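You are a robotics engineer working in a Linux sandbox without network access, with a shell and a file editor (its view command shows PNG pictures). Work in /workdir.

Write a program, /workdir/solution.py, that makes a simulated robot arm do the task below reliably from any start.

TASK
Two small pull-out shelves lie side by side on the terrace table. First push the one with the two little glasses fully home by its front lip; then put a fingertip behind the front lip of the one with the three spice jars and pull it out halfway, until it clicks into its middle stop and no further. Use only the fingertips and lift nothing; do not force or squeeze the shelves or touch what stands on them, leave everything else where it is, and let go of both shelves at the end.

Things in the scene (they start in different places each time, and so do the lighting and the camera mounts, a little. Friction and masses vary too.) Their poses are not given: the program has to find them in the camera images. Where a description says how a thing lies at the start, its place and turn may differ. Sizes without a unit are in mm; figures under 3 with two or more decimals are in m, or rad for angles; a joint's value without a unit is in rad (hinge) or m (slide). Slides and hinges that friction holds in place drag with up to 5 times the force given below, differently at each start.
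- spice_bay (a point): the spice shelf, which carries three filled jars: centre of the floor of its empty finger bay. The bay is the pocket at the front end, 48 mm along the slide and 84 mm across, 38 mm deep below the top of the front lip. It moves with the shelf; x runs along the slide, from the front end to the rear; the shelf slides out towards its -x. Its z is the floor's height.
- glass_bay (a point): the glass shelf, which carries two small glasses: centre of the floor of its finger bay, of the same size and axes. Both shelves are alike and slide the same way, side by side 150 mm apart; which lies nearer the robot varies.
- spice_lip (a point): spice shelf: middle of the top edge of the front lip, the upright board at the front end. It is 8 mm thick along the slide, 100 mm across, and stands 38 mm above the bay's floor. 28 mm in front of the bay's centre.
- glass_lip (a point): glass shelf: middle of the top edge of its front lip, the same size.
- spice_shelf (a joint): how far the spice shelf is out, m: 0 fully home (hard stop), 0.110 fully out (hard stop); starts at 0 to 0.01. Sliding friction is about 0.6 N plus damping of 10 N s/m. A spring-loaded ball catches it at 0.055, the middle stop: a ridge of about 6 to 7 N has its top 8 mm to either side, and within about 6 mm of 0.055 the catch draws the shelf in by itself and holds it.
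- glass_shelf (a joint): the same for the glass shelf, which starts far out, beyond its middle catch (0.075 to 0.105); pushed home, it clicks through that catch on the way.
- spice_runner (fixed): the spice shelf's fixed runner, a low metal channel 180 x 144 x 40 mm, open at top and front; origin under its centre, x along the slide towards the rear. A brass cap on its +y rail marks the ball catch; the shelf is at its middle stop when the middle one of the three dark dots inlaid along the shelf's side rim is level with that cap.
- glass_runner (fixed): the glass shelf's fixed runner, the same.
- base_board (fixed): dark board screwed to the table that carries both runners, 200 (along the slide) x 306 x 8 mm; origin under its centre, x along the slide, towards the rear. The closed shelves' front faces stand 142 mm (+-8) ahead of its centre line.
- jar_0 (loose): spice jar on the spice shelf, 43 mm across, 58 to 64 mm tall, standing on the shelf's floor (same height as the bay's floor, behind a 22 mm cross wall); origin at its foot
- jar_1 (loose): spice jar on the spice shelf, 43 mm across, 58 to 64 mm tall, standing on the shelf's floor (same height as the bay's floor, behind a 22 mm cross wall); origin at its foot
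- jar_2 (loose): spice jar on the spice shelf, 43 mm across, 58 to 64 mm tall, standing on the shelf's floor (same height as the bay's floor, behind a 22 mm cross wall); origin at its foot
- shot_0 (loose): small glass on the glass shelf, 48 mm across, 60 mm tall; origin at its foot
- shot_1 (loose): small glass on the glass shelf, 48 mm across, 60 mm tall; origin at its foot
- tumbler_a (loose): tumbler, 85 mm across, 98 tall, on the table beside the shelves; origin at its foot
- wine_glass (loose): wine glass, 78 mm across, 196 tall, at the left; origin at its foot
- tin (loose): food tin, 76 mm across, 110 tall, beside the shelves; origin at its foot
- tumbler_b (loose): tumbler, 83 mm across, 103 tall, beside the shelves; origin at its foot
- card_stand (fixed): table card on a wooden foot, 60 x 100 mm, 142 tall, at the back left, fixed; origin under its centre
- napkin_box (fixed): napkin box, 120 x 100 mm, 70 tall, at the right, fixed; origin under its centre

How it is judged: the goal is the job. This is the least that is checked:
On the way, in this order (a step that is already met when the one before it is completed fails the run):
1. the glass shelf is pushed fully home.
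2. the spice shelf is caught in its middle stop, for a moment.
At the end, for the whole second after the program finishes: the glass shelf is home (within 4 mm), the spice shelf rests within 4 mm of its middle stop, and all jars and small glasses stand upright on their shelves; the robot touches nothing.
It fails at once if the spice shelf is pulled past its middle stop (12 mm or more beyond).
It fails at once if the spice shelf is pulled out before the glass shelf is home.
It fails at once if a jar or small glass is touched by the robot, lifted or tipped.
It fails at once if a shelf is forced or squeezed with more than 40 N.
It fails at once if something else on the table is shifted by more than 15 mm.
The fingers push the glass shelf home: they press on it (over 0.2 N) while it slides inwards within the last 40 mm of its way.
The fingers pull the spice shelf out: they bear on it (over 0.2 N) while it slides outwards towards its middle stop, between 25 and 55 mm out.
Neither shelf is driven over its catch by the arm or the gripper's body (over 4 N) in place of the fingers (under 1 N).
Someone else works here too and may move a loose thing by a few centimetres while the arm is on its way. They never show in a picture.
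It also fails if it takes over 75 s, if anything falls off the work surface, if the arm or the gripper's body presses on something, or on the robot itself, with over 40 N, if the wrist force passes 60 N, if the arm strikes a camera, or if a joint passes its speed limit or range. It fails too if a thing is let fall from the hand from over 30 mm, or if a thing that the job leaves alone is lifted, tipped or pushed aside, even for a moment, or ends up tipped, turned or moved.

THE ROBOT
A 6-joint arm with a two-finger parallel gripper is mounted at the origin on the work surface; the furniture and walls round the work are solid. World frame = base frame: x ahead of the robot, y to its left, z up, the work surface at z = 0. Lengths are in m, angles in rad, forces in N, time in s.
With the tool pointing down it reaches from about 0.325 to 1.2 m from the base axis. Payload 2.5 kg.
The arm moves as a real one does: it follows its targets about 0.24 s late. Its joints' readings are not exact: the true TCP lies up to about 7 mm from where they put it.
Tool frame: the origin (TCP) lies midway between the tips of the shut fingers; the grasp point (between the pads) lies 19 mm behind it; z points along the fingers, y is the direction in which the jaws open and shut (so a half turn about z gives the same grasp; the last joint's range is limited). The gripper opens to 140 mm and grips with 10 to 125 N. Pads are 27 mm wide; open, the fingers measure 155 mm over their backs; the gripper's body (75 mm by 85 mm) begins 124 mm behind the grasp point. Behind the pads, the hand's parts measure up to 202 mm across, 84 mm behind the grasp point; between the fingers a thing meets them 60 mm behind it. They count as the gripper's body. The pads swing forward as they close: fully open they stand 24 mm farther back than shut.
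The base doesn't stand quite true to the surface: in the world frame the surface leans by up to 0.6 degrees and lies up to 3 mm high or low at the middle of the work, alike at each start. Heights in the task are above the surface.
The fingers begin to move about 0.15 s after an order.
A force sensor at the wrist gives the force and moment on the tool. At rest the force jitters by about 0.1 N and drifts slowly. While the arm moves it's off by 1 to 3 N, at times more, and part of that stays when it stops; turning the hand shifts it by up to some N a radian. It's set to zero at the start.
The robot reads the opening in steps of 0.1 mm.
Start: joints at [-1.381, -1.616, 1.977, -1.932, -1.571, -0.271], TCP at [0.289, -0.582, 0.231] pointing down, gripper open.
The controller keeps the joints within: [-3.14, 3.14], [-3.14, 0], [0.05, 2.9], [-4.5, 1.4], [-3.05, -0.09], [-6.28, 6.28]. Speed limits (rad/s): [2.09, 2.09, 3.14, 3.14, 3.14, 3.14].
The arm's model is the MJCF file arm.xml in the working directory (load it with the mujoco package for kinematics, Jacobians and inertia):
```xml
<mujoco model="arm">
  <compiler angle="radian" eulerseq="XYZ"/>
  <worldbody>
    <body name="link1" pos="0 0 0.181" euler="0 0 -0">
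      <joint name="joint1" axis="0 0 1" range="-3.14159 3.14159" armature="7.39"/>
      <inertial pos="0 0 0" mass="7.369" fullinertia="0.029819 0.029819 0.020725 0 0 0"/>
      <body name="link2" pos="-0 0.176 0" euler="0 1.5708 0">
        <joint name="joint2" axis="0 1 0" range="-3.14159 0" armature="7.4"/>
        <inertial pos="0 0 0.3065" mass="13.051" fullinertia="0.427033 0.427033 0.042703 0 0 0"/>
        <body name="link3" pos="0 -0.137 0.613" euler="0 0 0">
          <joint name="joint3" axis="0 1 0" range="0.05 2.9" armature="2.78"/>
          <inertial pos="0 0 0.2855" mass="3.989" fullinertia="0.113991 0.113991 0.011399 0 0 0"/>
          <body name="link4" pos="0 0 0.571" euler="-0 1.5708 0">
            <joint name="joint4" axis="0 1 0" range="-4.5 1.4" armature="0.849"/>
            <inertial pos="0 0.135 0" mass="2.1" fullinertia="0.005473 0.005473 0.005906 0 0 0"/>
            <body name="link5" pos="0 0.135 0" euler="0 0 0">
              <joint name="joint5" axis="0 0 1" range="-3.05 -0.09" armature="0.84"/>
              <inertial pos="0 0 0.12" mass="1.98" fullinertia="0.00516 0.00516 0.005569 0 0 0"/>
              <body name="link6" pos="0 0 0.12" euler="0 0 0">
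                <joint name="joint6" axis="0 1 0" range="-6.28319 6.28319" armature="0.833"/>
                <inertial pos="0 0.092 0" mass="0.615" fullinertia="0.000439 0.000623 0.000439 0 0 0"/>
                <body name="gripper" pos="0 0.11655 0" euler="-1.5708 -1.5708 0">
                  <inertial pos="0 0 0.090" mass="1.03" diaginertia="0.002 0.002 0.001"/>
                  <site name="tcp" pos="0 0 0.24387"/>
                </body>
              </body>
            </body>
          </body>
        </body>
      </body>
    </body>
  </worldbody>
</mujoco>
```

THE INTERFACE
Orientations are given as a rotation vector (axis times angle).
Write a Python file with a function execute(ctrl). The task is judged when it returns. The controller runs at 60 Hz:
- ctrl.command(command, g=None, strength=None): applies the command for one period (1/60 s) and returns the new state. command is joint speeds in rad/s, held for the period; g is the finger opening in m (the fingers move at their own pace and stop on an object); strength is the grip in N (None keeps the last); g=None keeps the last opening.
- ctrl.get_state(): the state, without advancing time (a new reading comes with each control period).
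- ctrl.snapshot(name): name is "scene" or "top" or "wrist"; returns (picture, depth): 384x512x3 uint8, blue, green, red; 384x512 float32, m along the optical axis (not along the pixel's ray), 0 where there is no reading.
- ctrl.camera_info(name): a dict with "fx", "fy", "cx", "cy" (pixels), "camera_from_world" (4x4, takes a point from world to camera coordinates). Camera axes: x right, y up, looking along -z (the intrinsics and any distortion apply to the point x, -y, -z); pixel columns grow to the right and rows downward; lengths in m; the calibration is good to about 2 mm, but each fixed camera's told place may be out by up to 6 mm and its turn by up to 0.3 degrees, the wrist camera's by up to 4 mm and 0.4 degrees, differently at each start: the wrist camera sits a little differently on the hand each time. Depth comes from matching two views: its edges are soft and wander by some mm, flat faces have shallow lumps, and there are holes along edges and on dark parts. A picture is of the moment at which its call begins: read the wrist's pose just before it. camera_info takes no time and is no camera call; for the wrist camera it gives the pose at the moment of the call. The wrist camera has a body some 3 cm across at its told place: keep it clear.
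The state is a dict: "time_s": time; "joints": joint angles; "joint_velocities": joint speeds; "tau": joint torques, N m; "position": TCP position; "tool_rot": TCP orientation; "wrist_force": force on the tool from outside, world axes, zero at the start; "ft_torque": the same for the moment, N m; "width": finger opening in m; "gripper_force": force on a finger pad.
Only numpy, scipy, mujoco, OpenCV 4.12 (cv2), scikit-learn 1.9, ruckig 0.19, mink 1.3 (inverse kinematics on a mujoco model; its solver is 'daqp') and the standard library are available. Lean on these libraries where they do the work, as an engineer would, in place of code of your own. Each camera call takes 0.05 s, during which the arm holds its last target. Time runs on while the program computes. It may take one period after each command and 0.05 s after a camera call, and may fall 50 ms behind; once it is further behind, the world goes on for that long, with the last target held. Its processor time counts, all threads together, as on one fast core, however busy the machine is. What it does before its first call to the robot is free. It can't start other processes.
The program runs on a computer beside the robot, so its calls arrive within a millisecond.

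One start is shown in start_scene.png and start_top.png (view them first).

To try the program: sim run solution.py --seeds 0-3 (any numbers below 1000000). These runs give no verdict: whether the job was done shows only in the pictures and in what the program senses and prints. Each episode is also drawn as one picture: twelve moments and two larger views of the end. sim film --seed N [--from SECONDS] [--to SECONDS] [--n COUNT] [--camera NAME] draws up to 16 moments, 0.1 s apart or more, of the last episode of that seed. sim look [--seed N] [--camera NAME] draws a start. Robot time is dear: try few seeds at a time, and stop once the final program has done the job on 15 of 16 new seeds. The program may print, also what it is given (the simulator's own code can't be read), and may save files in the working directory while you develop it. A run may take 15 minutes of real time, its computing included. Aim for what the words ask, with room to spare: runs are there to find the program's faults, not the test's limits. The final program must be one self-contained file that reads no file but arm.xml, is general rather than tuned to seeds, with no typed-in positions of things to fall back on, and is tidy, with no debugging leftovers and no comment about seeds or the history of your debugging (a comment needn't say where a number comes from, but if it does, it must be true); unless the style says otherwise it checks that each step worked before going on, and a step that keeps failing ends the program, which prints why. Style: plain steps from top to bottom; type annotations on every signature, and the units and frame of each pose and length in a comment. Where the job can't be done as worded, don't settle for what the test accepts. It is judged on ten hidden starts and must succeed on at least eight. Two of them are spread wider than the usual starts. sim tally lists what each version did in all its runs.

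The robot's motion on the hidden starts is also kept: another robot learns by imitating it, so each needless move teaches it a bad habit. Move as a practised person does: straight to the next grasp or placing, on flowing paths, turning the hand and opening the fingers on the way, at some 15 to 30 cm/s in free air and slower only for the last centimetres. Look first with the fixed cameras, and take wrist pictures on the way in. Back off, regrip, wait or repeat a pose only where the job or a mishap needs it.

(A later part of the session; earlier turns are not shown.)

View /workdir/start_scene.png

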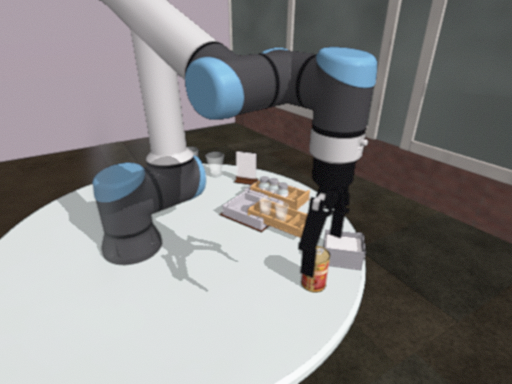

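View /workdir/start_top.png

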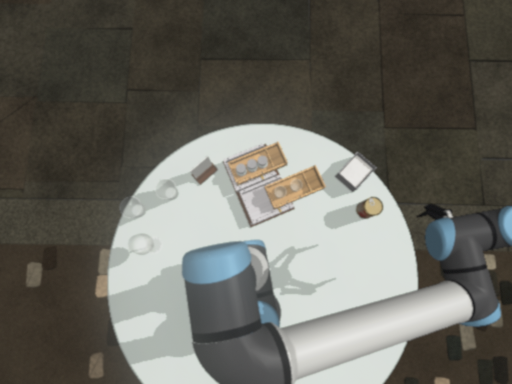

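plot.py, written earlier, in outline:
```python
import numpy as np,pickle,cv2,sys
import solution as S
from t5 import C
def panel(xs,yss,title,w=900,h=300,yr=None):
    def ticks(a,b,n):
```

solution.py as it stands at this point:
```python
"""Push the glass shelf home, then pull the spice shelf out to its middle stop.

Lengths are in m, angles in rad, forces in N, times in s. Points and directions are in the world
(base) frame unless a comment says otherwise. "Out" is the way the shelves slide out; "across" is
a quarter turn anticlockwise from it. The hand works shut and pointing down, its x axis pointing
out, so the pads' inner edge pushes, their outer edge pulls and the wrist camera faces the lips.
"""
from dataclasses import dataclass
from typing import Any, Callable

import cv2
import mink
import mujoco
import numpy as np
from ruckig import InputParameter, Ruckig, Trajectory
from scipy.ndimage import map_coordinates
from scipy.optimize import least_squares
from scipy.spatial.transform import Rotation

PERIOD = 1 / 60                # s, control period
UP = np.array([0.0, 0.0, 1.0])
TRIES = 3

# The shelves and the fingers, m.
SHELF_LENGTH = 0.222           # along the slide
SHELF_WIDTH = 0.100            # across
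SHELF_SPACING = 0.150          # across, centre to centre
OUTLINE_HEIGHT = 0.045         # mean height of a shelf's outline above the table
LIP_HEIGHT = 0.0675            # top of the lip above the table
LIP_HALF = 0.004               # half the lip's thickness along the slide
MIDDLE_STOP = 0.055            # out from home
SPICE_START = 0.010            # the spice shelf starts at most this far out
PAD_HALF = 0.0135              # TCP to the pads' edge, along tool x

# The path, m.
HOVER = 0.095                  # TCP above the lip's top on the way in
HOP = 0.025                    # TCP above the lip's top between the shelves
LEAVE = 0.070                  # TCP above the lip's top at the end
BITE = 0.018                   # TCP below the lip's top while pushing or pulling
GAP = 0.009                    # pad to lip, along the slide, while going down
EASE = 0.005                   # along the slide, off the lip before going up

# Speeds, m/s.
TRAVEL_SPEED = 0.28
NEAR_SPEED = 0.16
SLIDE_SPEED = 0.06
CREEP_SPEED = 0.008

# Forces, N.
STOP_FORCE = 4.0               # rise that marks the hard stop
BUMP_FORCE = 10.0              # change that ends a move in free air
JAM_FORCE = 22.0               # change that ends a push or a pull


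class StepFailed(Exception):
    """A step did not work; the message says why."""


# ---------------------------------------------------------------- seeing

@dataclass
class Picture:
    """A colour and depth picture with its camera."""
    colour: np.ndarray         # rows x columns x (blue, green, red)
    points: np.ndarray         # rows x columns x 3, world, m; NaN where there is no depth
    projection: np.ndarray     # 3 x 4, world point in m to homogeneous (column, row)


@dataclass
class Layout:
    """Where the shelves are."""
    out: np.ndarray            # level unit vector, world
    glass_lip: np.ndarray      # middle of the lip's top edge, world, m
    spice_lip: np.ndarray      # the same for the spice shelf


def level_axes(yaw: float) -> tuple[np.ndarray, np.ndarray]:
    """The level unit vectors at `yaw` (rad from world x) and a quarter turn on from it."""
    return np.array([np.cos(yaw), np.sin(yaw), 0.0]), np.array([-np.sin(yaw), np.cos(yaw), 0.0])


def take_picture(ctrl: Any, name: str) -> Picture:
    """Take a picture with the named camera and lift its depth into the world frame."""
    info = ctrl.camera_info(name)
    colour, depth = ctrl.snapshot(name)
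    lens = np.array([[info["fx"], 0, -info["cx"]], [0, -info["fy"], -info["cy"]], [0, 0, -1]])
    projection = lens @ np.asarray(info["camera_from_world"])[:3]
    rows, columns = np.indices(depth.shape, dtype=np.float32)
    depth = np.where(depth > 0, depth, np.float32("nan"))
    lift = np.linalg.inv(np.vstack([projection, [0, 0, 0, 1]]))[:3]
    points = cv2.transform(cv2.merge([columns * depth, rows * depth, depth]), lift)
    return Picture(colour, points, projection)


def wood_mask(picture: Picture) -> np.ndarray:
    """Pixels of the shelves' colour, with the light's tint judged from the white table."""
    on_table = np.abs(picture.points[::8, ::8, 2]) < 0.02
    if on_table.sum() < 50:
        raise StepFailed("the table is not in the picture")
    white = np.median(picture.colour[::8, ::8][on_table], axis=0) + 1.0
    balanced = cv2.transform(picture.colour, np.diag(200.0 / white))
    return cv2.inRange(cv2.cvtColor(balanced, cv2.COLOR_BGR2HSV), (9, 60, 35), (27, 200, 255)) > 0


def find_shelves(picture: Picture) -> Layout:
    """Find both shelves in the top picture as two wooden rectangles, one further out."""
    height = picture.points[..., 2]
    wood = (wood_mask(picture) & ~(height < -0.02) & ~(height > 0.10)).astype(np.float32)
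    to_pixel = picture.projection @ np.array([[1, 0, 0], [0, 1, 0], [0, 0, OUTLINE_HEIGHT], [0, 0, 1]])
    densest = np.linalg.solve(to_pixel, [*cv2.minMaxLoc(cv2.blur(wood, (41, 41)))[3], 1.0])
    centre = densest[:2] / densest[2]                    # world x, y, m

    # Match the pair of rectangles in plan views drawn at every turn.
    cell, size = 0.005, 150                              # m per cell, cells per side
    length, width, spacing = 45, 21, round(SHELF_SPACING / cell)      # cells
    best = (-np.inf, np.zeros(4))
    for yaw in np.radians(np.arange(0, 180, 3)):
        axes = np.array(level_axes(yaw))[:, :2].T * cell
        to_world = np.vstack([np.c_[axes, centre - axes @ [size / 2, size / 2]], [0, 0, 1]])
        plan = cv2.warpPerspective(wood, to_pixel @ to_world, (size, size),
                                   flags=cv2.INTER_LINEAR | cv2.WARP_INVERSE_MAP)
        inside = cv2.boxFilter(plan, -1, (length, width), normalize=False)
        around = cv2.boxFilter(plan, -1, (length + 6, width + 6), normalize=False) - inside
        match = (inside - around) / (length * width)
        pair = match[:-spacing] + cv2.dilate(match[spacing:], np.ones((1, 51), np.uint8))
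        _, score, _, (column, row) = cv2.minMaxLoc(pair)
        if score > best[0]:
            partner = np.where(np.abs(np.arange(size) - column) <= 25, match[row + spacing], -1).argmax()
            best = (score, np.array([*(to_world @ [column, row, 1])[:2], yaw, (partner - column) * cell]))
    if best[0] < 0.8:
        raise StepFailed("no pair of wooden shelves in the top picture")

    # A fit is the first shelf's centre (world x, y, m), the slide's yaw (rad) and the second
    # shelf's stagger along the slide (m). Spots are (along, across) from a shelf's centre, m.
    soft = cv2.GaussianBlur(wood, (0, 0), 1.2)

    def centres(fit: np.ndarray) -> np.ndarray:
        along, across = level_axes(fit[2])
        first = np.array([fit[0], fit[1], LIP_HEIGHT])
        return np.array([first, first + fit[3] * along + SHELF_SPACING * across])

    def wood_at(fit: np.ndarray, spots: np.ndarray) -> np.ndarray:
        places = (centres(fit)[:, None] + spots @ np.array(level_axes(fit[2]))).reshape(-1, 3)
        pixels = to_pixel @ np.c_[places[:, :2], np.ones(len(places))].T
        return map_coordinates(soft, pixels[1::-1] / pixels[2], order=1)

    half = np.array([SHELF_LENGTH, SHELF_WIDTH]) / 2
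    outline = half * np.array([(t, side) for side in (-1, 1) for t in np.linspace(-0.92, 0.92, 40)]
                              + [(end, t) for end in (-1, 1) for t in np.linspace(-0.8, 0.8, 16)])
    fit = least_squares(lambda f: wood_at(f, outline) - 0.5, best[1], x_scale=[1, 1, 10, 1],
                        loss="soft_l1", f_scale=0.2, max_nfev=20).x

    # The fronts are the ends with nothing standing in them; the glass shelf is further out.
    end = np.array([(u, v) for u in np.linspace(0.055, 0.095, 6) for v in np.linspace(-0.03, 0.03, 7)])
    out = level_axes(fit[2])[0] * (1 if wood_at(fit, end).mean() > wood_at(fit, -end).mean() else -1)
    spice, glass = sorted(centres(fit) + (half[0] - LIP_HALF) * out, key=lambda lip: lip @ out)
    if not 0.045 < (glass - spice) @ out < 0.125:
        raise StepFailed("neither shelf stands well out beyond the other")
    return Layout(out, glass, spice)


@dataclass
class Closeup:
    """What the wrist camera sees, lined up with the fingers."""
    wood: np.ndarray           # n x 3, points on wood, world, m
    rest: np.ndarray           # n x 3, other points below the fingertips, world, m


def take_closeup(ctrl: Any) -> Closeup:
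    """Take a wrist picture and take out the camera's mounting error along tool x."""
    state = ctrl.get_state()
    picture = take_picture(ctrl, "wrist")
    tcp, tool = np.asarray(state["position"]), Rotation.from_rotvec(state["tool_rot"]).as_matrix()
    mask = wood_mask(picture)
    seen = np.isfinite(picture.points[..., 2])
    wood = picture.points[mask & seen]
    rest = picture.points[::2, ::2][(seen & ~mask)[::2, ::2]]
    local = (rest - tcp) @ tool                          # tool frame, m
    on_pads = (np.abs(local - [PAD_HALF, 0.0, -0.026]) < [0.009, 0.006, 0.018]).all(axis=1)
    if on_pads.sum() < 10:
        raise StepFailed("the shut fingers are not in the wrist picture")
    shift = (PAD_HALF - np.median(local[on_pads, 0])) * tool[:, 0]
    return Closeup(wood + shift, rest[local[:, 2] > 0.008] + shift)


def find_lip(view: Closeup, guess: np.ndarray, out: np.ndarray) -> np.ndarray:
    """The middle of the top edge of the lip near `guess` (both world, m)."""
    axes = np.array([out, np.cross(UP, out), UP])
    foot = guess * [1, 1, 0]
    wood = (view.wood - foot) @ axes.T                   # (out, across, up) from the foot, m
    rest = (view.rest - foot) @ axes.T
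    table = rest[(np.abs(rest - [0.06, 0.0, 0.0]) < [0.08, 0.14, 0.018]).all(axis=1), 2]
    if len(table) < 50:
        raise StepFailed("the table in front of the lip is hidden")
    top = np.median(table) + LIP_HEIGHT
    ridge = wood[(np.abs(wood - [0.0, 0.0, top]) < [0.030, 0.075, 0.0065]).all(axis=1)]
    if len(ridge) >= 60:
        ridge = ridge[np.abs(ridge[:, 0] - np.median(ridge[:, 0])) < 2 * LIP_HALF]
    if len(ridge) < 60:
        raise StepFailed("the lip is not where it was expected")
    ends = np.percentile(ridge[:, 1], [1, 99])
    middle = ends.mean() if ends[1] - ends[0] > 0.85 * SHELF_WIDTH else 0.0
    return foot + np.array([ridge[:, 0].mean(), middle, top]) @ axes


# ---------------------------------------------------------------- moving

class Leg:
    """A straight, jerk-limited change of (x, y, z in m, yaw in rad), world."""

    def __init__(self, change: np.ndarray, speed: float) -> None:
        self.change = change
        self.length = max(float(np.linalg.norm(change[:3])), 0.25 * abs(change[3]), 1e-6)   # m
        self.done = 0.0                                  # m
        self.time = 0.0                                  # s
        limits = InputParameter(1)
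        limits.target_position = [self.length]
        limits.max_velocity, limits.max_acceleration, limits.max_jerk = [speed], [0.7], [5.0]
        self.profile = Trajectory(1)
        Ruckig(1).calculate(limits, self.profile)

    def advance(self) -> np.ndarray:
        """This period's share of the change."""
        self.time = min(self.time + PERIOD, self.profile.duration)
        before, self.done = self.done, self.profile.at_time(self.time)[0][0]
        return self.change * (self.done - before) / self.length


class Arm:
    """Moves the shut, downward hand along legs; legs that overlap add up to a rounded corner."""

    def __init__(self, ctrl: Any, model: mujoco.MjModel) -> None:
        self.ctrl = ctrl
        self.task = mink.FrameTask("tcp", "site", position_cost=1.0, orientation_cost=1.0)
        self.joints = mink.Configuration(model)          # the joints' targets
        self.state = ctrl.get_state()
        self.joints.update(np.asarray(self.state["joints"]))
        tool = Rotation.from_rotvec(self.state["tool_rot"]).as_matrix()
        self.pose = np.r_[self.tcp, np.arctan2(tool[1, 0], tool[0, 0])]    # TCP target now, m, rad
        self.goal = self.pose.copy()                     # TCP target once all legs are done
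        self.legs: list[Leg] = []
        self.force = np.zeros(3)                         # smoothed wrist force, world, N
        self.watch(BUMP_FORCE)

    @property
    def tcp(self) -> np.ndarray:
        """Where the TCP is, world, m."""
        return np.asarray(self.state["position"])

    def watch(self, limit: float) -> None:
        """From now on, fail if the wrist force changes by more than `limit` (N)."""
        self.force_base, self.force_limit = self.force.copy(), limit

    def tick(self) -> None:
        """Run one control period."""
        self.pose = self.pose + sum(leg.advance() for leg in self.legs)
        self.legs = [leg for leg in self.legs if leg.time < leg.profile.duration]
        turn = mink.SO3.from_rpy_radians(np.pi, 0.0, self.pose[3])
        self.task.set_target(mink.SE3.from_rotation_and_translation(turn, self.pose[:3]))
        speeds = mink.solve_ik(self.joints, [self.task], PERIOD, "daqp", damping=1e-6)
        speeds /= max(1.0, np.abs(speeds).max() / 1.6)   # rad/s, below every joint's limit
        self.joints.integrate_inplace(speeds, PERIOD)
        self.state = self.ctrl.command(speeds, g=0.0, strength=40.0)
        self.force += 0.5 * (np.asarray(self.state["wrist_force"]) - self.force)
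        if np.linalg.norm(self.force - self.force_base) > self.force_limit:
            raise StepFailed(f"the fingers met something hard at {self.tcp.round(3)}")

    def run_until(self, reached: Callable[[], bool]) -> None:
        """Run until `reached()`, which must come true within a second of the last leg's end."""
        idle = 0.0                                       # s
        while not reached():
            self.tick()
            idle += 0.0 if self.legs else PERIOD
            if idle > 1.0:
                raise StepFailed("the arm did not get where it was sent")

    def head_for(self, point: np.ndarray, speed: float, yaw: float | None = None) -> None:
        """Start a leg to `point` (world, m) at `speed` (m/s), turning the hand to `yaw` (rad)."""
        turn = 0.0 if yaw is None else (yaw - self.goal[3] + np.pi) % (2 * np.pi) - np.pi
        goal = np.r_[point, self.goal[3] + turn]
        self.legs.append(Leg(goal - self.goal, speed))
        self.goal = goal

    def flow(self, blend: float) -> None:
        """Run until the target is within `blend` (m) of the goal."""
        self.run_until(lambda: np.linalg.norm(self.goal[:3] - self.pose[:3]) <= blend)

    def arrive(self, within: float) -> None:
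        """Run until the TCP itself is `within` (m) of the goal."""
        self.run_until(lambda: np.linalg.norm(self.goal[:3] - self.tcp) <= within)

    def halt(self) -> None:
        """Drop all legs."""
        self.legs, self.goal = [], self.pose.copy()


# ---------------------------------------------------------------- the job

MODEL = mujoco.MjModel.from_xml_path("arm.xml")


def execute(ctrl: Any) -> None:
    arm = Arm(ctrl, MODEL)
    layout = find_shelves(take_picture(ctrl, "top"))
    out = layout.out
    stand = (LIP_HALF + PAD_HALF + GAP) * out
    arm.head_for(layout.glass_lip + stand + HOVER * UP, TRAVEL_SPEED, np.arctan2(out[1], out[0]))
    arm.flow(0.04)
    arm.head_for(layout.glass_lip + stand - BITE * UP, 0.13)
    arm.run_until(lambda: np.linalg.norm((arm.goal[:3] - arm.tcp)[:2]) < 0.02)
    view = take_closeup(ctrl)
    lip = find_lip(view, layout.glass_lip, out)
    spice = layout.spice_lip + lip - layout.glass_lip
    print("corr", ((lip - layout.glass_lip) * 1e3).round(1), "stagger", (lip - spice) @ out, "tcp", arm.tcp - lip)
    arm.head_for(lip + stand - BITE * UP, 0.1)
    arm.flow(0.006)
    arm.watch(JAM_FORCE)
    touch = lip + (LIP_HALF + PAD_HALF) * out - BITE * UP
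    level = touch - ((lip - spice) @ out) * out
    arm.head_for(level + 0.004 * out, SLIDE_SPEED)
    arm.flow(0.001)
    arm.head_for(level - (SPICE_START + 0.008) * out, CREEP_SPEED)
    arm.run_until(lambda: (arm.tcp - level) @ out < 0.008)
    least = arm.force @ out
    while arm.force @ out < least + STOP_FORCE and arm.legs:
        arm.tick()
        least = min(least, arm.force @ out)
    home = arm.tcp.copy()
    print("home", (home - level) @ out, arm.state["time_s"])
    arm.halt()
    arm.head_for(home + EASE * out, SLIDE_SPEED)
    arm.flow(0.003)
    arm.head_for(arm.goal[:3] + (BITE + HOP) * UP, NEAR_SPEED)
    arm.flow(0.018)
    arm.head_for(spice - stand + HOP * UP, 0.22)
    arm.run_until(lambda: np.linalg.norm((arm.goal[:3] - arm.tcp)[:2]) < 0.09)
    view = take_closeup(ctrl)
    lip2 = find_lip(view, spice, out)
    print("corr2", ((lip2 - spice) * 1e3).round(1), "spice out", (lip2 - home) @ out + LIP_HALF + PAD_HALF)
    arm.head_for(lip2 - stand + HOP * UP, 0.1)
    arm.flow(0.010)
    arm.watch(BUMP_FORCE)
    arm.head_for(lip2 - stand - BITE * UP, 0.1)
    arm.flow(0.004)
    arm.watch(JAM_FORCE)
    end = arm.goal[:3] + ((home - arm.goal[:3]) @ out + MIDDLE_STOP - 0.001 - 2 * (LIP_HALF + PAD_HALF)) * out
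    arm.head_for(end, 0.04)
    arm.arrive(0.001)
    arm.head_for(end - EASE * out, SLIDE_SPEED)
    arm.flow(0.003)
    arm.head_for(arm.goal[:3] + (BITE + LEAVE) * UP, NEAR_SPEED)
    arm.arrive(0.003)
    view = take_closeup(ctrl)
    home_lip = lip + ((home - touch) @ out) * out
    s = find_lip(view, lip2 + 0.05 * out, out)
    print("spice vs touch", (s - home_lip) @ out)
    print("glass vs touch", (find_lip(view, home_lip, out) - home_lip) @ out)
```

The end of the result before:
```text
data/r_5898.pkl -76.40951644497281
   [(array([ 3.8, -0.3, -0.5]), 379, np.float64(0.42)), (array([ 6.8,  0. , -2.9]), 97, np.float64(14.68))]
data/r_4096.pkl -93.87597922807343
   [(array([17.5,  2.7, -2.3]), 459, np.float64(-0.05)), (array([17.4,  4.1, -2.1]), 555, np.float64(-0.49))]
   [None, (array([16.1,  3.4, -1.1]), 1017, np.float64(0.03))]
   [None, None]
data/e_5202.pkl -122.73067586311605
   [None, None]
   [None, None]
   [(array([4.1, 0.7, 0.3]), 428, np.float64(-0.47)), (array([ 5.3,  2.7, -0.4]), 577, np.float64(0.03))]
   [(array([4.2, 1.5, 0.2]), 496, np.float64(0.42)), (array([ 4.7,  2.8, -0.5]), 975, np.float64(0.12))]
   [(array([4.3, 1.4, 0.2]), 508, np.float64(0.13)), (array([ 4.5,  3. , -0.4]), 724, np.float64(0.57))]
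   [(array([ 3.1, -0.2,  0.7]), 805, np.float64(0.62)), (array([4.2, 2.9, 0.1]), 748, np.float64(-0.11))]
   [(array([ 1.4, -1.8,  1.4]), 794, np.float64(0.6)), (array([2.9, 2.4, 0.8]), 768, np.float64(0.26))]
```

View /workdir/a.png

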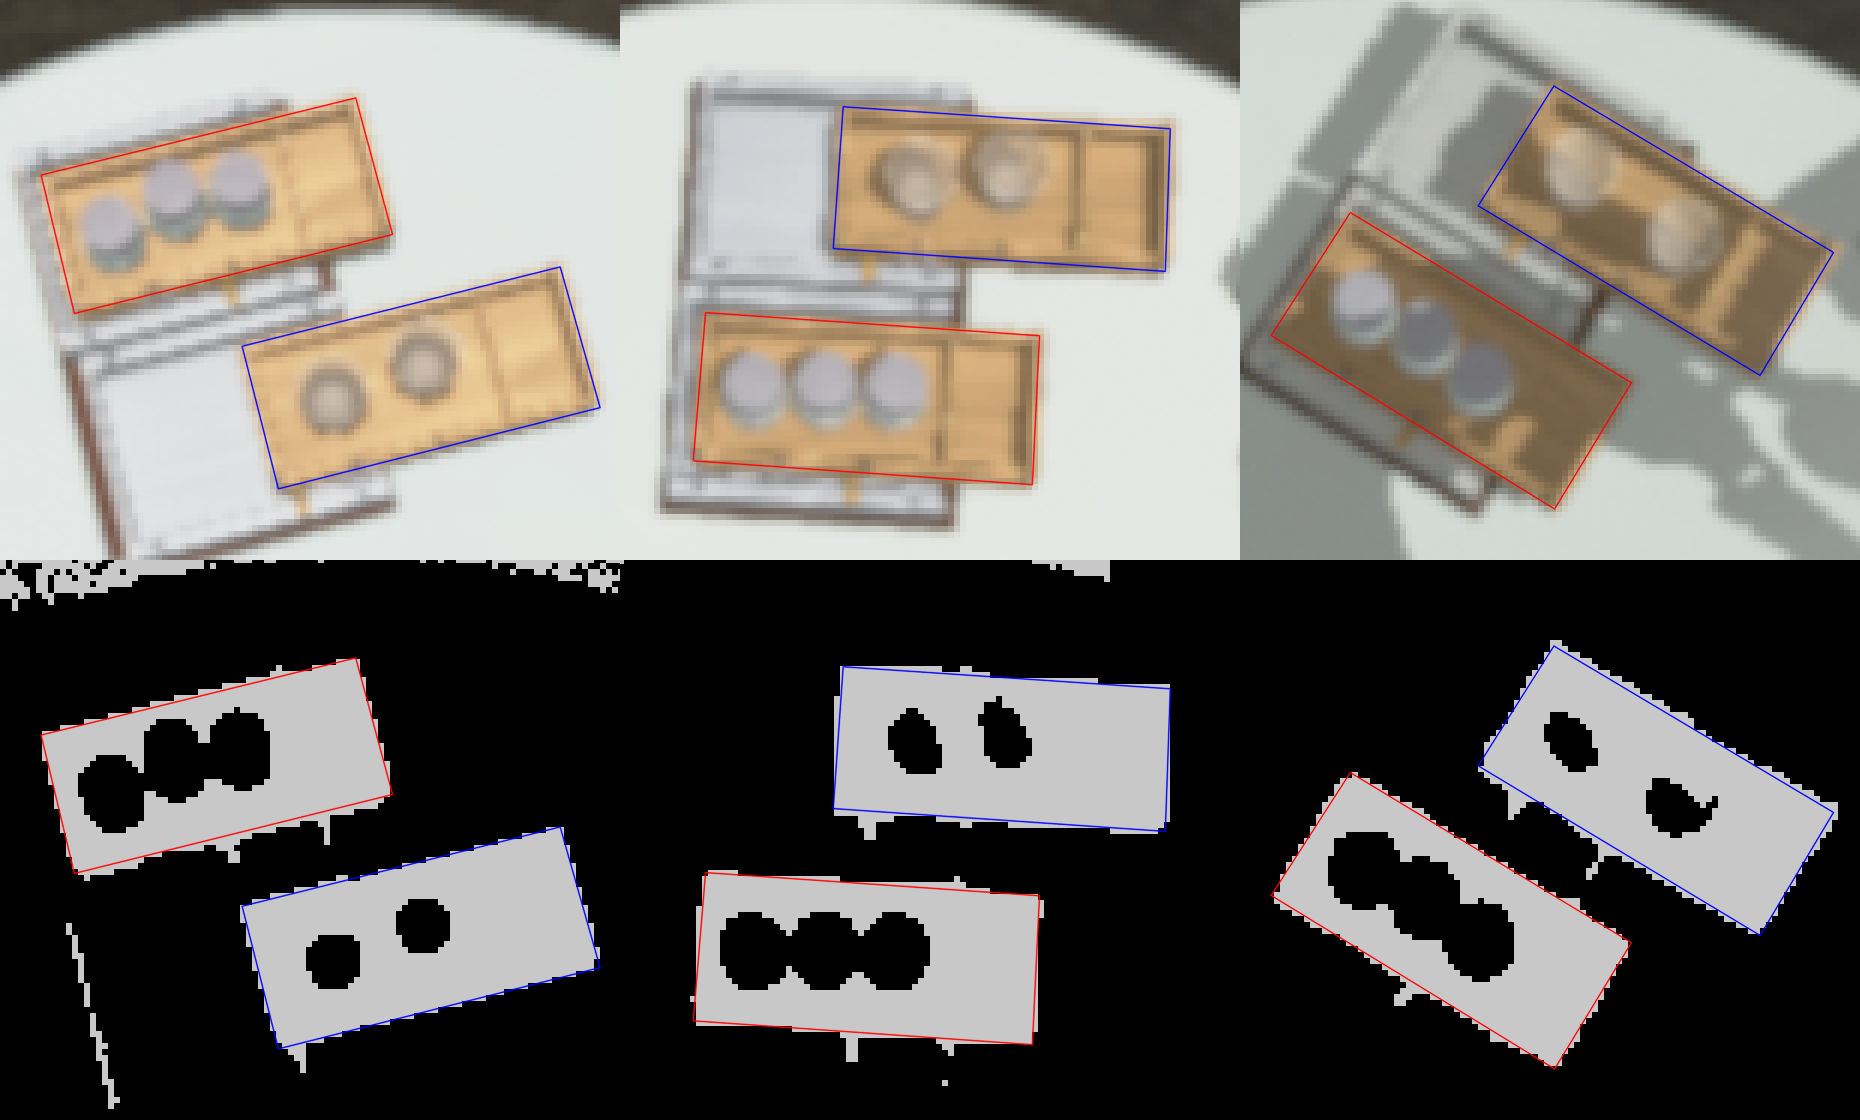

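```bash
cd /workdir; python - <<'E'
s=open('solution.py').read()
head=s[:s.index('@dataclass\nclass Closeup')]
head=head.replace(head[head.index('# The shelves and the fingers'):head.index('class StepFailed')],'''# The shelves and the fingers, m.
SHELF_LENGTH = 0.222           # along the slide
SHELF_WIDTH = 0.100            # across
SHELF_SPACING = 0.150          # across, centre to centre
OUTLINE_HEIGHT = 0.045         # mean height of a shelf's outline above the table
LIP_HEIGHT = 0.0675            # top of the lip above the table
LIP_HALF = 0.004               # half the lip's thickness along the slide
MIDDLE_STOP = 0.055            # out from home
RIDGE_LENGTH = 0.0155          # along the slide, of the ridge on either side of the middle stop
PAD_HALF = 0.0135              # TCP to the pads' edge, along tool x
TOUCH = LIP_HALF + PAD_HALF    # TCP to the lip's middle, along the slide, when they touch

# The path, m.
HOVER = 0.095                  # TCP above the lip's top on the way in
HOP = 0.025                    # TCP above the lip's top between the shelves
LEAVE = 0.070                  # TCP above the lip's top at the end
BITE = 0.018                   # TCP below the lip's top while pushing or pulling
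GAP = 0.008                    # pad to lip, along the slide, while going down
EASE = 0.004                   # along the slide, off the lip before going up

# Speeds, m/s.
TRAVEL_SPEED = 0.28
NEAR_SPEED = 0.15
PUSH_SPEED = 0.065
PULL_SPEED = 0.05
CREEP_SPEED = 0.004            # onto the hard stop: the arm is stiff and follows late

# Forces, N.
STOP_FORCE = 3.0               # rise that marks the hard stop
JAM_FORCE = 25.0               # wrist force that ends any move

MODEL = mujoco.MjModel.from_xml_path("arm.xml")


''').replace('from typing import Any, Callable','from typing import Any, Callable, TypeVar').replace('TRIES = 3\n','TRIES = 3                      # per step\nResult = TypeVar("Result")\n')
head=head.replace('''    fit = least_squares(lambda f: wood_at(f, outline) - 0.5, best[1], x_scale=[1, 1, 10, 1],
                        loss="soft_l1", f_scale=0.2, max_nfev=20).x
''','''
    def off_edge(fit: np.ndarray) -> np.ndarray:
        return wood_at(fit, outline) - 0.5

    fit = least_squares(off_edge, best[1], x_scale=[1, 1, 10, 1], loss="soft_l1", f_scale=0.2, max_nfev=20).x
''').replace('def find_shelves(picture: Picture) -> Layout:','def find_shelves(ctrl: Any) -> Layout:').replace('''    height = picture.points[..., 2]
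''','''    picture = take_picture(ctrl, "top")
    height = picture.points[..., 2]                      # world z, m
''')
tail='''@dataclass
class Closeup:
    """What the wrist camera sees beyond the fingertips."""
    points: np.ndarray         # n x 3, world, m
    wood: np.ndarray           # n, true for the points on wood


def take_closeup(ctrl: Any) -> Closeup:
    """Take a wrist picture; the pads' edge in it gives the camera's mounting error along tool x."""
    state = ctrl.get_state()
    picture = take_picture(ctrl, "wrist")
    tool = Rotation.from_rotvec(state["tool_rot"]).as_matrix()
    local = cv2.transform(picture.points, np.c_[tool.T, -tool.T @ state["position"]])   # tool frame, m
    x, y, z = cv2.split(local)
    pad_edge = x[(np.abs(x - PAD_HALF) < 0.009) & (np.abs(y) < 0.005) & (np.abs(z + 0.026) < 0.018)]
    if len(pad_edge) < 30:
        raise StepFailed("the shut fingers are not in the wrist picture")
    hand = cv2.dilate((z < 0.004).astype(np.uint8), np.ones((9, 9), np.uint8)) > 0      # with its soft rim
    keep = np.isfinite(z) & ~hand
    shift = ((PAD_HALF - np.median(pad_edge)) * tool[:, 0]).astype(np.float32)          # world, m
    return Closeup(picture.points[keep] + shift, wood_mask(picture)[keep])


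def relative_to(points: np.ndarray, origin: np.ndarray, out: np.ndarray) -> np.ndarray:
    """World points as (out, across, up) from `origin`, m."""
    return (points - origin) @ np.array([out, np.cross(UP, out), UP]).T


def find_lip(view: Closeup, guess: np.ndarray, out: np.ndarray) -> np.ndarray:
    """The middle of the top edge of the lip near `guess` (both world, m)."""
    foot = guess * [1, 1, 0]                             # world, m; heights below are from here
    around = relative_to(view.points[::7], foot, out)
    table = around[(np.abs(around - [0.05, 0.0, 0.0]) < [0.09, 0.16, 0.018]).all(axis=1), 2]
    if len(table) < 30:
        raise StepFailed("the table in front of the lip is hidden")
    top = np.median(table) + LIP_HEIGHT
    wood = relative_to(view.points[view.wood], foot, out)
    edge = wood[(np.abs(wood - [0.0, 0.0, top]) < [0.035, 0.075, 0.0065]).all(axis=1)]
    if len(edge):
        edge = edge[np.abs(edge[:, 0] - np.median(edge[:, 0])) < 2 * LIP_HALF]
    if len(edge) < 60:
        raise StepFailed("the lip is not in sight")
    ends = np.percentile(edge[:, 1], [1, 99])            # across, m; the fingers may hide one
    middle = ends.mean() if ends[1] - ends[0] > 0.85 * SHELF_WIDTH else 0.0
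    return foot + edge[:, 0].mean() * out + middle * np.cross(UP, out) + top * UP


def free_spot(view: Closeup, spot: np.ndarray, out: np.ndarray) -> np.ndarray:
    """The TCP `spot` in front of a lip (world, m), moved along the lip if something crowds it."""
    near = relative_to(view.points[::3], spot, out)      # from the spot, m
    near = near[(near[:, 0] > -PAD_HALF) & (near[:, 0] < 0.06) & (near[:, 2] > -0.005)]
    half_hand = np.where(near[:, 2:] < 0.045, [PAD_HALF, 0.008], [0.020, 0.045])    # (out, across), m
    for clearance in (0.010, 0.003):                     # m
        for side in (0.0, 0.015, -0.015, 0.03, -0.03):   # across, m
            if (np.abs(near[:, :2] - [0.0, side]) < half_hand + clearance).all(axis=1).sum() < 4:
                return spot + side * np.cross(UP, out)
    raise StepFailed("there is no room for the fingers in front of the glass shelf")


# ---------------------------------------------------------------- moving and feeling

class Leg:
    """A straight, jerk-limited change of (x, y, z in m, yaw in rad), world."""

    def __init__(self, change: np.ndarray, speed: float) -> None:
        self.change = change
        self.length = max(float(np.linalg.norm(change[:3])), 0.25 * abs(change[3]), 1e-6)   # m
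        self.done = 0.0                                  # m
        self.time = 0.0                                  # s
        limits = InputParameter(1)
        limits.target_position = [self.length]
        limits.max_velocity, limits.max_acceleration, limits.max_jerk = [speed], [0.7], [5.0]
        self.profile = Trajectory(1)
        Ruckig(1).calculate(limits, self.profile)

    def advance(self) -> np.ndarray:
        """This period's share of the change."""
        self.time = min(self.time + PERIOD, self.profile.duration)
        before, self.done = self.done, self.profile.at_time(self.time)[0][0]
        return self.change * (self.done - before) / self.length


class Arm:
    """Moves the shut, downward hand along legs; legs that overlap add up to a rounded corner."""

    def __init__(self, ctrl: Any) -> None:
        self.ctrl = ctrl
        self.state = ctrl.get_state()
        self.task = mink.FrameTask("tcp", "site", position_cost=1.0, orientation_cost=1.0)
        self.joints = mink.Configuration(MODEL)          # the joints' targets, rad
        self.joints.update(np.asarray(self.state["joints"]))
        tool = Rotation.from_rotvec(self.state["tool_rot"]).as_matrix()
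        self.target = np.r_[self.tcp, np.arctan2(tool[1, 0], tool[0, 0])]   # world x, y, z (m), yaw (rad)
        self.end = self.target.copy()                    # the target once all legs are done
        self.legs: list[Leg] = []
        self.idle = 0.0                                  # s since the last leg ended
        self.force = np.zeros(3)                         # smoothed wrist force, world, N
        self.guarded = True                              # whether a jam ends the move
        self.trace: list[np.ndarray] = []                # per period: TCP (m) and wrist force (N), world

    @property
    def tcp(self) -> np.ndarray:
        """Where the TCP is, world, m."""
        return np.asarray(self.state["position"])

    @property
    def goal(self) -> np.ndarray:
        """Where the TCP is heading, world, m."""
        return self.end[:3].copy()

    def head_for(self, point: np.ndarray, speed: float, yaw: float | None = None) -> None:
        """Start a leg to `point` (world, m) at `speed` (m/s), turning tool x to `yaw` (world, rad)."""
        turn = 0.0 if yaw is None else (yaw - self.end[3] + np.pi) % (2 * np.pi) - np.pi
        change = np.r_[point - self.goal, turn]
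        self.legs.append(Leg(change, speed))
        self.end = self.end + change

    def halt(self) -> None:
        """Drop all legs."""
        self.legs, self.end = [], self.target.copy()

    def tick(self) -> None:
        """Run one control period."""
        self.idle = 0.0 if self.legs else self.idle + PERIOD
        self.target = self.target + sum(leg.advance() for leg in self.legs)
        self.legs = [leg for leg in self.legs if leg.time < leg.profile.duration]
        turn = mink.SO3.from_rpy_radians(np.pi, 0.0, self.target[3])
        self.task.set_target(mink.SE3.from_rotation_and_translation(turn, self.target[:3]))
        speeds = mink.solve_ik(self.joints, [self.task], PERIOD, "daqp", damping=1e-6)
        speeds /= max(1.0, np.abs(speeds).max() / 1.6)   # rad/s, below every joint's limit
        self.joints.integrate_inplace(speeds, PERIOD)
        self.state = self.ctrl.command(speeds, g=0.0, strength=40.0)
        self.trace.append(np.array([self.tcp, self.state["wrist_force"]]))
        self.force += 0.5 * (self.state["wrist_force"] - self.force)
        if self.guarded and np.linalg.norm(self.force) > JAM_FORCE:
            raise StepFailed(f"the fingers met something hard at {self.tcp.round(3)}")
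        if self.idle > 1.0:
            raise StepFailed("the arm did not get where it was sent")

    def flow(self, blend: float) -> None:
        """Run until the target is within `blend` (m) of the goal: the time to start the next leg."""
        while np.linalg.norm(self.goal - self.target[:3]) > blend:
            self.tick()

    def arrive(self, within: float, level: bool = False) -> None:
        """Run until the TCP itself is `within` (m) of the goal, seen from above if `level`."""
        while np.linalg.norm((self.goal - self.tcp)[:2 if level else 3]) > within:
            self.tick()

    def back_off(self) -> None:
        """After a mishap, give way to any force and rise clear of the shelves."""
        self.halt()
        self.guarded = False
        pressure = np.linalg.norm(self.force)            # N
        if pressure > 2 * STOP_FORCE:
            self.head_for(self.tcp + EASE * self.force / pressure, NEAR_SPEED)
            self.flow(0.001)
        self.head_for(np.r_[self.goal[:2], max(self.goal[2], LIP_HEIGHT + HOVER)], NEAR_SPEED)
        self.arrive(0.005)
        self.guarded = True


def feel_catch(arm: Arm, way: np.ndarray, expected: float, doubt: float) -> float | None:
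    """Where the TCP is along `way` (world unit vector) when the shelf is at its middle stop, m.

    Each ridge of the catch resists at once and then less and less: a sawtooth in the arm's trace,
    whose second tooth starts at the stop. It is sought within `doubt` of `expected` (along `way`,
    m); None if it is not there.
    """
    travel, push = (np.array(arm.trace) @ way).T         # m, N
    stops = expected + np.arange(-doubt, doubt, 0.0002)
    past = travel - stops[:, None] + RIDGE_LENGTH        # m past the first ridge's foot
    teeth = np.maximum(1 - (past % RIDGE_LENGTH) / 0.0085, -0.3) * ((past >= 0) & (past < 2 * RIDGE_LENGTH))
    teeth -= teeth.mean(axis=1, keepdims=True)
    size = np.linalg.norm(teeth, axis=1) + 1e-9
    match = teeth @ -push / size
    best = match.argmax()
    ridge_force = match[best] / size[best]               # N
    likeness = match[best] / np.linalg.norm(push - push.mean())
    return float(stops[best]) if ridge_force > 3.5 and likeness > 0.5 else None


# ---------------------------------------------------------------- the job

def reach_glass_lip(arm: Arm, layout: Layout) -> None:
    """Bring the fingers down in front of the glass shelf's lip, looking at it on the way."""
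    out = layout.out
    stand_off = (TOUCH + GAP) * out                      # lip to TCP, world, m
    arm.head_for(layout.glass_lip + stand_off + HOVER * UP, TRAVEL_SPEED, np.arctan2(out[1], out[0]))
    arm.flow(0.04)
    arm.head_for(layout.glass_lip + stand_off - BITE * UP, 0.85 * NEAR_SPEED)
    arm.arrive(0.018, level=True)
    view = take_closeup(arm.ctrl)
    error = find_lip(view, layout.glass_lip, out) - layout.glass_lip    # world, m
    layout.glass_lip += error
    layout.spice_lip += error
    arm.head_for(free_spot(view, layout.glass_lip + stand_off - BITE * UP, out), NEAR_SPEED)
    arm.flow(0.006)


def push_glass_home(arm: Arm, layout: Layout) -> None:
    """Push the glass shelf through its catch and gently onto its hard stop."""
    reach_glass_lip(arm, layout)
    inward = -layout.out

    def push_to(place: float, speed: float) -> None:
        arm.head_for(arm.goal + (place - arm.goal @ inward) * inward, speed)

    # Places are the TCP's along `inward`, m. The spice shelf is nearly home, which tells home to
    # within `doubt`; the catch, felt in passing, tells it to a millimetre.
    home, doubt = layout.spice_lip @ inward - TOUCH + 0.004, 0.016
    try:
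        arm.trace.clear()
        push_to(max(home - doubt, arm.goal @ inward), PUSH_SPEED)
        arm.flow(0.007)
        catch = feel_catch(arm, inward, home - MIDDLE_STOP, doubt)
        if catch is not None:
            home, doubt = catch + MIDDLE_STOP, 0.004
            push_to(home - 0.0015, PUSH_SPEED)
        arm.flow(0.0003)
        push_to(home + doubt, CREEP_SPEED)
        while arm.tcp @ inward < home - doubt:
            arm.tick()
        sliding = arm.force @ layout.out                 # N
        while arm.force @ layout.out < sliding + STOP_FORCE:
            if not arm.legs:
                raise StepFailed("the hard stop was not felt")
            arm.tick()
            sliding = min(sliding, arm.force @ layout.out)
    finally:
        layout.glass_lip += max(0.0, (arm.tcp - layout.glass_lip) @ inward + TOUCH) * inward
    print("DEV home err", arm.tcp @ inward - home, catch is not None)

    arm.halt()
    arm.head_for(arm.goal - (EASE + 0.001) * inward, NEAR_SPEED)
    arm.flow(EASE)
    arm.head_for(arm.goal + (BITE + HOP) * UP, NEAR_SPEED)
    arm.flow(0.018)


def reach_spice_bay(arm: Arm, layout: Layout) -> None:
    """Bring the fingers down behind the spice shelf's lip, looking at it on the way."""
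    out = layout.out
    stand_off = -(TOUCH + GAP) * out                     # lip to TCP, world, m
    arm.head_for(layout.spice_lip + stand_off + HOP * UP, TRAVEL_SPEED)
    arm.arrive(0.10, level=True)
    layout.spice_lip = find_lip(take_closeup(arm.ctrl), layout.spice_lip, out)
    print("DEV spice start", (layout.spice_lip - layout.glass_lip) @ out)
    if (layout.spice_lip - layout.glass_lip) @ out < -0.008:
        raise StepFailed("the glass shelf still stands out beyond the spice shelf")
    arm.head_for(layout.spice_lip + stand_off + HOP * UP, NEAR_SPEED)
    arm.flow(0.010)
    arm.head_for(layout.spice_lip + stand_off - BITE * UP, 0.7 * NEAR_SPEED)
    arm.flow(0.004)


def pull_spice_to_stop(arm: Arm, layout: Layout) -> None:
    """Pull the spice shelf over the ridge, let the catch draw it in, let go and look at it."""
    reach_spice_bay(arm, layout)
    out = layout.out

    def pull_to(place: float) -> None:
        arm.head_for(arm.goal + (place - arm.goal @ out) * out, PULL_SPEED)

    # Places are the TCP's along `out`, m. The glass shelf, now home, tells the middle stop to a
    # few millimetres; the ridge before it, once felt, tells it to one.
    stop = layout.glass_lip @ out + MIDDLE_STOP - TOUCH
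    try:
        arm.trace.clear()
        pull_to(stop - 0.006)
        arm.arrive(0.004)
        catch = feel_catch(arm, out, stop, 0.008)
        print("DEV catch err", None if catch is None else catch - stop)
        stop = stop if catch is None else catch
        pull_to(stop - 0.002)
        arm.arrive(0.001)
    finally:
        layout.spice_lip += max(0.0, (arm.tcp - layout.spice_lip) @ out + TOUCH) * out

    arm.head_for(arm.goal - EASE * out, NEAR_SPEED)
    arm.flow(EASE - 0.001)
    arm.head_for(arm.goal + (BITE + LEAVE) * UP, NEAR_SPEED)
    arm.arrive(0.003)
    view = take_closeup(arm.ctrl)
    layout.spice_lip = find_lip(view, layout.spice_lip, out)
    miss = layout.spice_lip @ out - TOUCH - stop         # m beyond the middle stop
    print("DEV miss", miss)
    try: print("DEV glass", (find_lip(view, layout.glass_lip, out) - layout.glass_lip) @ out)
    except StepFailed as e: print("DEV glass", e)
    if abs(miss) > 0.005:
        raise StepFailed(f"the spice shelf rests {1000 * miss:+.0f} mm from its middle stop")


def attempt(arm: Arm, name: str, step: Callable[..., Result], *arguments: Any) -> Result:
    """Run a step, backing off and trying again if it fails."""
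    for _ in range(TRIES):
        try:
            return step(*arguments)
        except StepFailed as failure:
            print(f"{name}: {failure}")
            arm.back_off()
    raise StepFailed(f"{name} failed {TRIES} times")


def execute(ctrl: Any) -> None:
    """Do the job, or stop clear of the shelves and say why not."""
    arm = Arm(ctrl)
    try:
        layout = attempt(arm, "finding the shelves", find_shelves, ctrl)
        attempt(arm, "pushing the glass shelf home", push_glass_home, arm, layout)
        attempt(arm, "pulling the spice shelf out", pull_spice_to_stop, arm, layout)
    except StepFailed as failure:
        print(f"Stopped: {failure}")
'''
open('solution.py','w').write(head+tail)
E
sed -i 's/S.find_shelves(S.take_picture(C(d\[.shots.\]\[0\]\[2:\]),.top.))/S.find_shelves(C(d["shots"][0][2:]))/' plot.py
cat > t7.py <<'E'
from plot import *
import time,types
cv2.setNumThreads(1)
for tag in (4096,5898):
    d,L,t,p,f=load(tag)
    tr=np.array([[l[1]['position'],l[1]['wrist_force']] for l in d['log']])
    home=p[(abs(p[:,1])<40)&(p[:,2]<60),0].min()
    g=(abs(p[:,1])<40)&(p[:,2]<60)&(t<5)
    for lim in (58,52,45,35,20):
        a=types.SimpleNamespace(trace=list(tr[g&(p[:,0]>home+lim)]));base=L.glass_lip@-L.out
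        c=S.feel_catch(a,-L.out,base-home/1e3-.055,.016);print(tag,lim,None if c is None else (c+.055-base)*1e3+home)
    s=(abs(p[:,1])>100)&(p[:,2]<60)&(t<10.2)
    if s.any():
      for lim in (-55,-51,-49,-46,-42):
        a=types.SimpleNamespace(trace=list(tr[s&(p[:,0]<lim)]));base=L.glass_lip@L.out
        c=S.feel_catch(a,L.out,base-.036,.008);print('pull',lim,None if c is None else (c-base)*1e3)
    sh=d['shots'][1][1:];t0=time.process_time();v=S.take_closeup(C(sh[1:],sh[0]));l=S.find_lip(v,L.glass_lip,L.out)
    sp=l+.0255*L.out-.018*S.UP;print(l-L.glass_lip,S.free_spot(v,sp,L.out)-sp,time.process_time()-t0)
    for k in range(0,70,6):
        try:print(k,(S.free_spot(v,sp+k/1e3*L.out,L.out)-sp-k/1e3*L.out)@np.cross(S.UP,L.out),end='; ')
        except S.StepFailed:print(k,'none',end='; ')
    print()
E
python t7.py
```

```text
4096 58 0.19999999999988916
4096 52 -1.2079226507921703e-13
4096 45 -1.2079226507921703e-13
4096 35 -1.2079226507921703e-13
4096 20 -1.2079226507921703e-13
pull -55 None
pull -51 -36.800000000000026
pull -49 -36.800000000000026
pull -46 -36.800000000000026
pull -42 -36.800000000000026
[ 0.0014 -0.0174 -0.0023] [0. 0. 0.] 0.014470812999999971
0 0.0; 6 -3.874293098505895e-17; 12 2.9530111779079445e-17; 18 -9.086467180173909e-18; 24 -4.7955750191038453e-17; 30 2.0227300142234724e-17; 36 0.014999999999999998; 42 0.030000000000000082; 48 0.030000000000000047; 54 0.030000000000000002; 60 none; 66 none; 
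5898 58 -1.2789769243681803e-13
5898 52 -0.20000000000010232
5898 45 -0.20000000000010232
5898 35 -0.20000000000010232
5898 20 -0.20000000000010232
[ 0.0006 -0.0035 -0.0005] [0. 0. 0.] 0.01033378500000004
0 0.0; 6 1.1872615710043013e-17; 12 3.026725527584342e-17; 18 4.2153782318082415e-17; 24 -5.390119603836155e-17; 30 -3.5492645140365155e-17; 36 -0.015000000000000008; 42 -0.014999999999999996; 48 -0.02999999999999996; 54 -0.014999999999999965; 60 -0.029999999999999933; 66 none;
```

```bash
cd /workdir; cat > t8.py <<'E'
from plot import *
np.set_printoptions(precision=1,suppress=True)
ims=[]
for tag in sys.argv[1:]:
    d,L,t,p,f=load(tag)
    sh=d['shots'][1][1:];v=S.take_closeup(C(sh[1:],sh[0]));l=S.find_lip(v,L.glass_lip,L.out)
    sp=l+.0255*L.out-.018*S.UP;n=S.relative_to(v.points,sp,L.out)
    m=(n[:,0]>-.0135)&(n[:,0]<.06)&(abs(n[:,1])<.07)&(n[:,2]>-.005);print(tag,m.sum(),S.relative_to(sh[0]['position'],sp,L.out)*1e3);print(n[m][::max(1,m.sum()//15)]*1e3)
    pic=S.take_picture(C(sh[1:]),'w');h=pic.projection@np.c_[v.points[m],np.ones(m.sum())].T;im=cv2.convertScaleAbs(pic.colour,alpha=1.5)
    for u,w in (h[:2]/h[2]).T: im[int(round(w)),int(round(u))]=(0,0,255)
    ims.append(im)
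cv2.imwrite('a.png',cv2.resize(np.hstack(ims),None,fx=1.5,fy=1.5))
E
python t8.py 4096 5898
```

View /workdir/a.png

```text
4096 929 [ -2.4 -13.9 113.1]
[[ 60.   -5.8  -3.7]
 [ 59.4 -50.5   3.5]
 [ 58.6 -53.4   6.8]
 [ 57.6 -57.6   4.9]
 [ 56.4 -61.    1.4]
 [ 54.3 -10.3  14.3]
 [ 53.4 -20.2  12.5]
 [ 52.  -36.3   4. ]
 [ 51.4 -52.7   4.7]
 [ 49.9 -25.3  16.4]
 [ 48.4 -53.8   5.4]
 [ 45.7 -45.8   1.3]
 [ 44.  -53.1   2.9]
 [ 39.8 -47.2  -4.7]
 [ 38.8 -61.1   9.6]
 [ 33.7 -60.8   3. ]]
5898 110 [ 11.7 -13.5 112.5]
[[59.8 23.1 -1.6]
 [59.5 22.9  5.6]
 [59.2 26.7 12.6]
 [57.9 21.9 -0.3]
 [58.7 23.9 17.1]
 [56.9 13.6 -0.6]
 [57.7 22.1 16.3]
 [57.  12.1  9.8]
 [56.1 21.1 10.9]
 [55.8 14.5  7.7]
 [55.5 20.5 14.5]
 [55.4 13.7 13.3]
 [54.4 18.7 13.8]
 [51.6 25.2  0.2]
 [52.4 16.9  5.8]
 [50.5 19.1 -1. ]]
```

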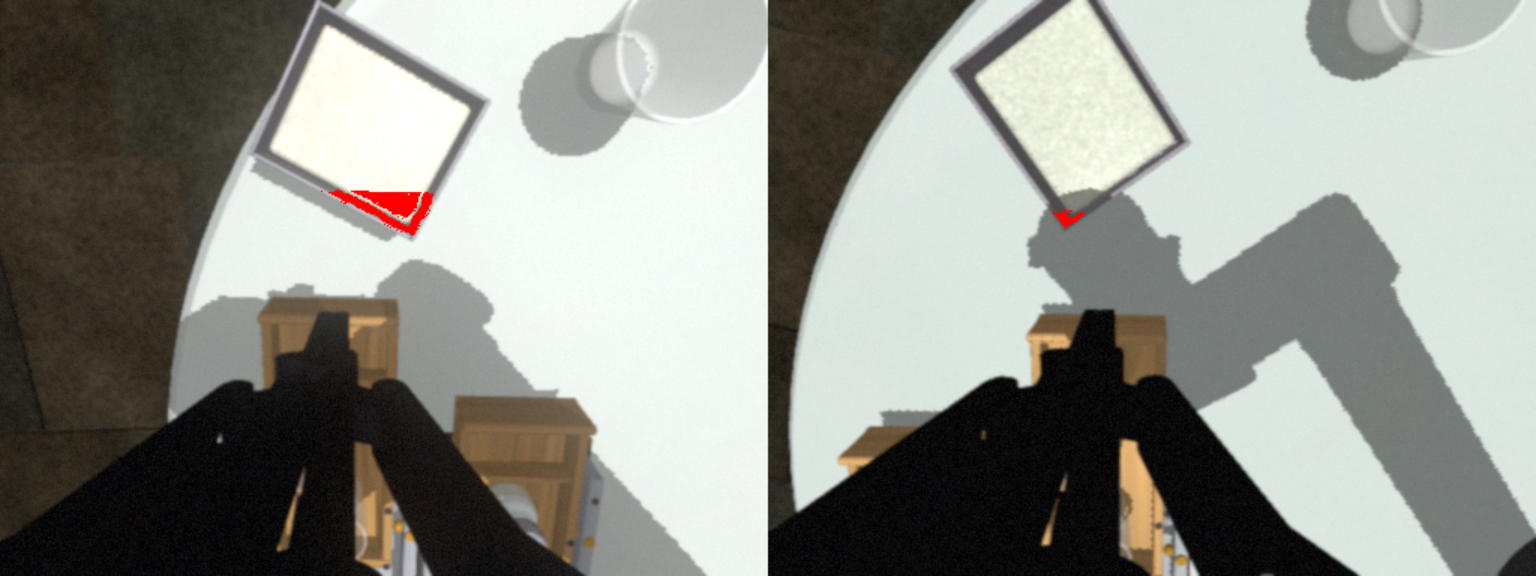

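```bash
cd /workdir; cat solution.py wrap.txt > dev.py; sim run dev.py --seeds 3,17,20,23
```

```text
seed 3: ran (11.48 s)
  peaks (forces smoothed over 0.04 s; joint_speed as a share of its limit): {'wrist_N': 12.12, 'joint_speed': 0.24}
  printed:
    DEV home err -0.00014185986698331265 True
    DEV spice start -0.0025106787045679527
    DEV catch err -0.008000000000000007
    DEV miss -0.0007737289217834564
    DEV glass 0.0022987861595529053
    tag 5898
seed 17: stopped at 8.97 s: the program stopped with an error, or used up its computing time (8.97 s)
  peaks (forces smoothed over 0.04 s; joint_speed as a share of its limit): {'wrist_N': 7.64, 'joint_speed': 0.23}
  printed:
    Traceback (most recent call last):
      File "/workdir/dev.py", line 497, in execute
        try: _execute(w)
             ~~~~~~~~^^^
      File "/workdir/dev.py", line 479, in execute
        attempt(arm, "pushing the glass shelf home", push_glass_home, arm, layout)
        ~~~~~~~^^^^^^^^^^^^^^^^^^^^^^^^^^^^^^^^^^^^^^^^^^^^^^^^^^^^^^^^^^^^^^^^^^^
      File "/workdir/dev.py", line 467, in attempt
        return step(*arguments)
      File "/workdir/dev.py", line 385, in push_glass_home
        catch = feel_catch(arm, inward, home - MIDDLE_STOP, doubt)
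      File "/workdir/dev.py", line 339, in feel_catch
        travel, push = (np.array(arm.trace) @ way).T         # m, N
                        ~~~~~~~~~~~~~~~~~~~~^~~~~
    ValueError: matmul: Input operand 1 has a mismatch in its core dimension 0, with gufunc signature (n?,k),(k,m?)->(n?,m?) (size 3 is different from 0)
    pushing the glass shelf home: the hard stop was not felt
    tag 13374
seed 20: ran (11.12 s)
  peaks (forces smoothed over 0.04 s; joint_speed as a share of its limit): {'wrist_N': 9.41, 'joint_speed': 0.39}
  printed:
    DEV home err -0.000558076467900126 True
    DEV spice start 0.0069878349668749595
    DEV catch err 0.005199999999999982
    DEV miss 0.0009986914236317784
    DEV glass 0.0018364020155920298
    tag 13443
seed 23: ran (11.05 s)
  peaks (forces smoothed over 0.04 s; joint_speed as a share of its limit): {'wrist_N': 11.8, 'joint_speed': 0.3}
  printed:
    DEV home err -0.000331695321297662 True
    DEV spice start 0.0036422865203444526
    DEV catch err -0.0022000000000000075
    DEV miss 0.001189537934137383
    DEV glass 0.0018118930511167436
    tag 35112
seed 3 drawn, picture: /workdir/pics/film_14_3.png
seed 17 drawn, picture: /workdir/pics/film_14_17.png
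seed 20 drawn, picture: /workdir/pics/film_14_20.png
seed 23 drawn, picture: /workdir/pics/film_14_23.png
4 run
```

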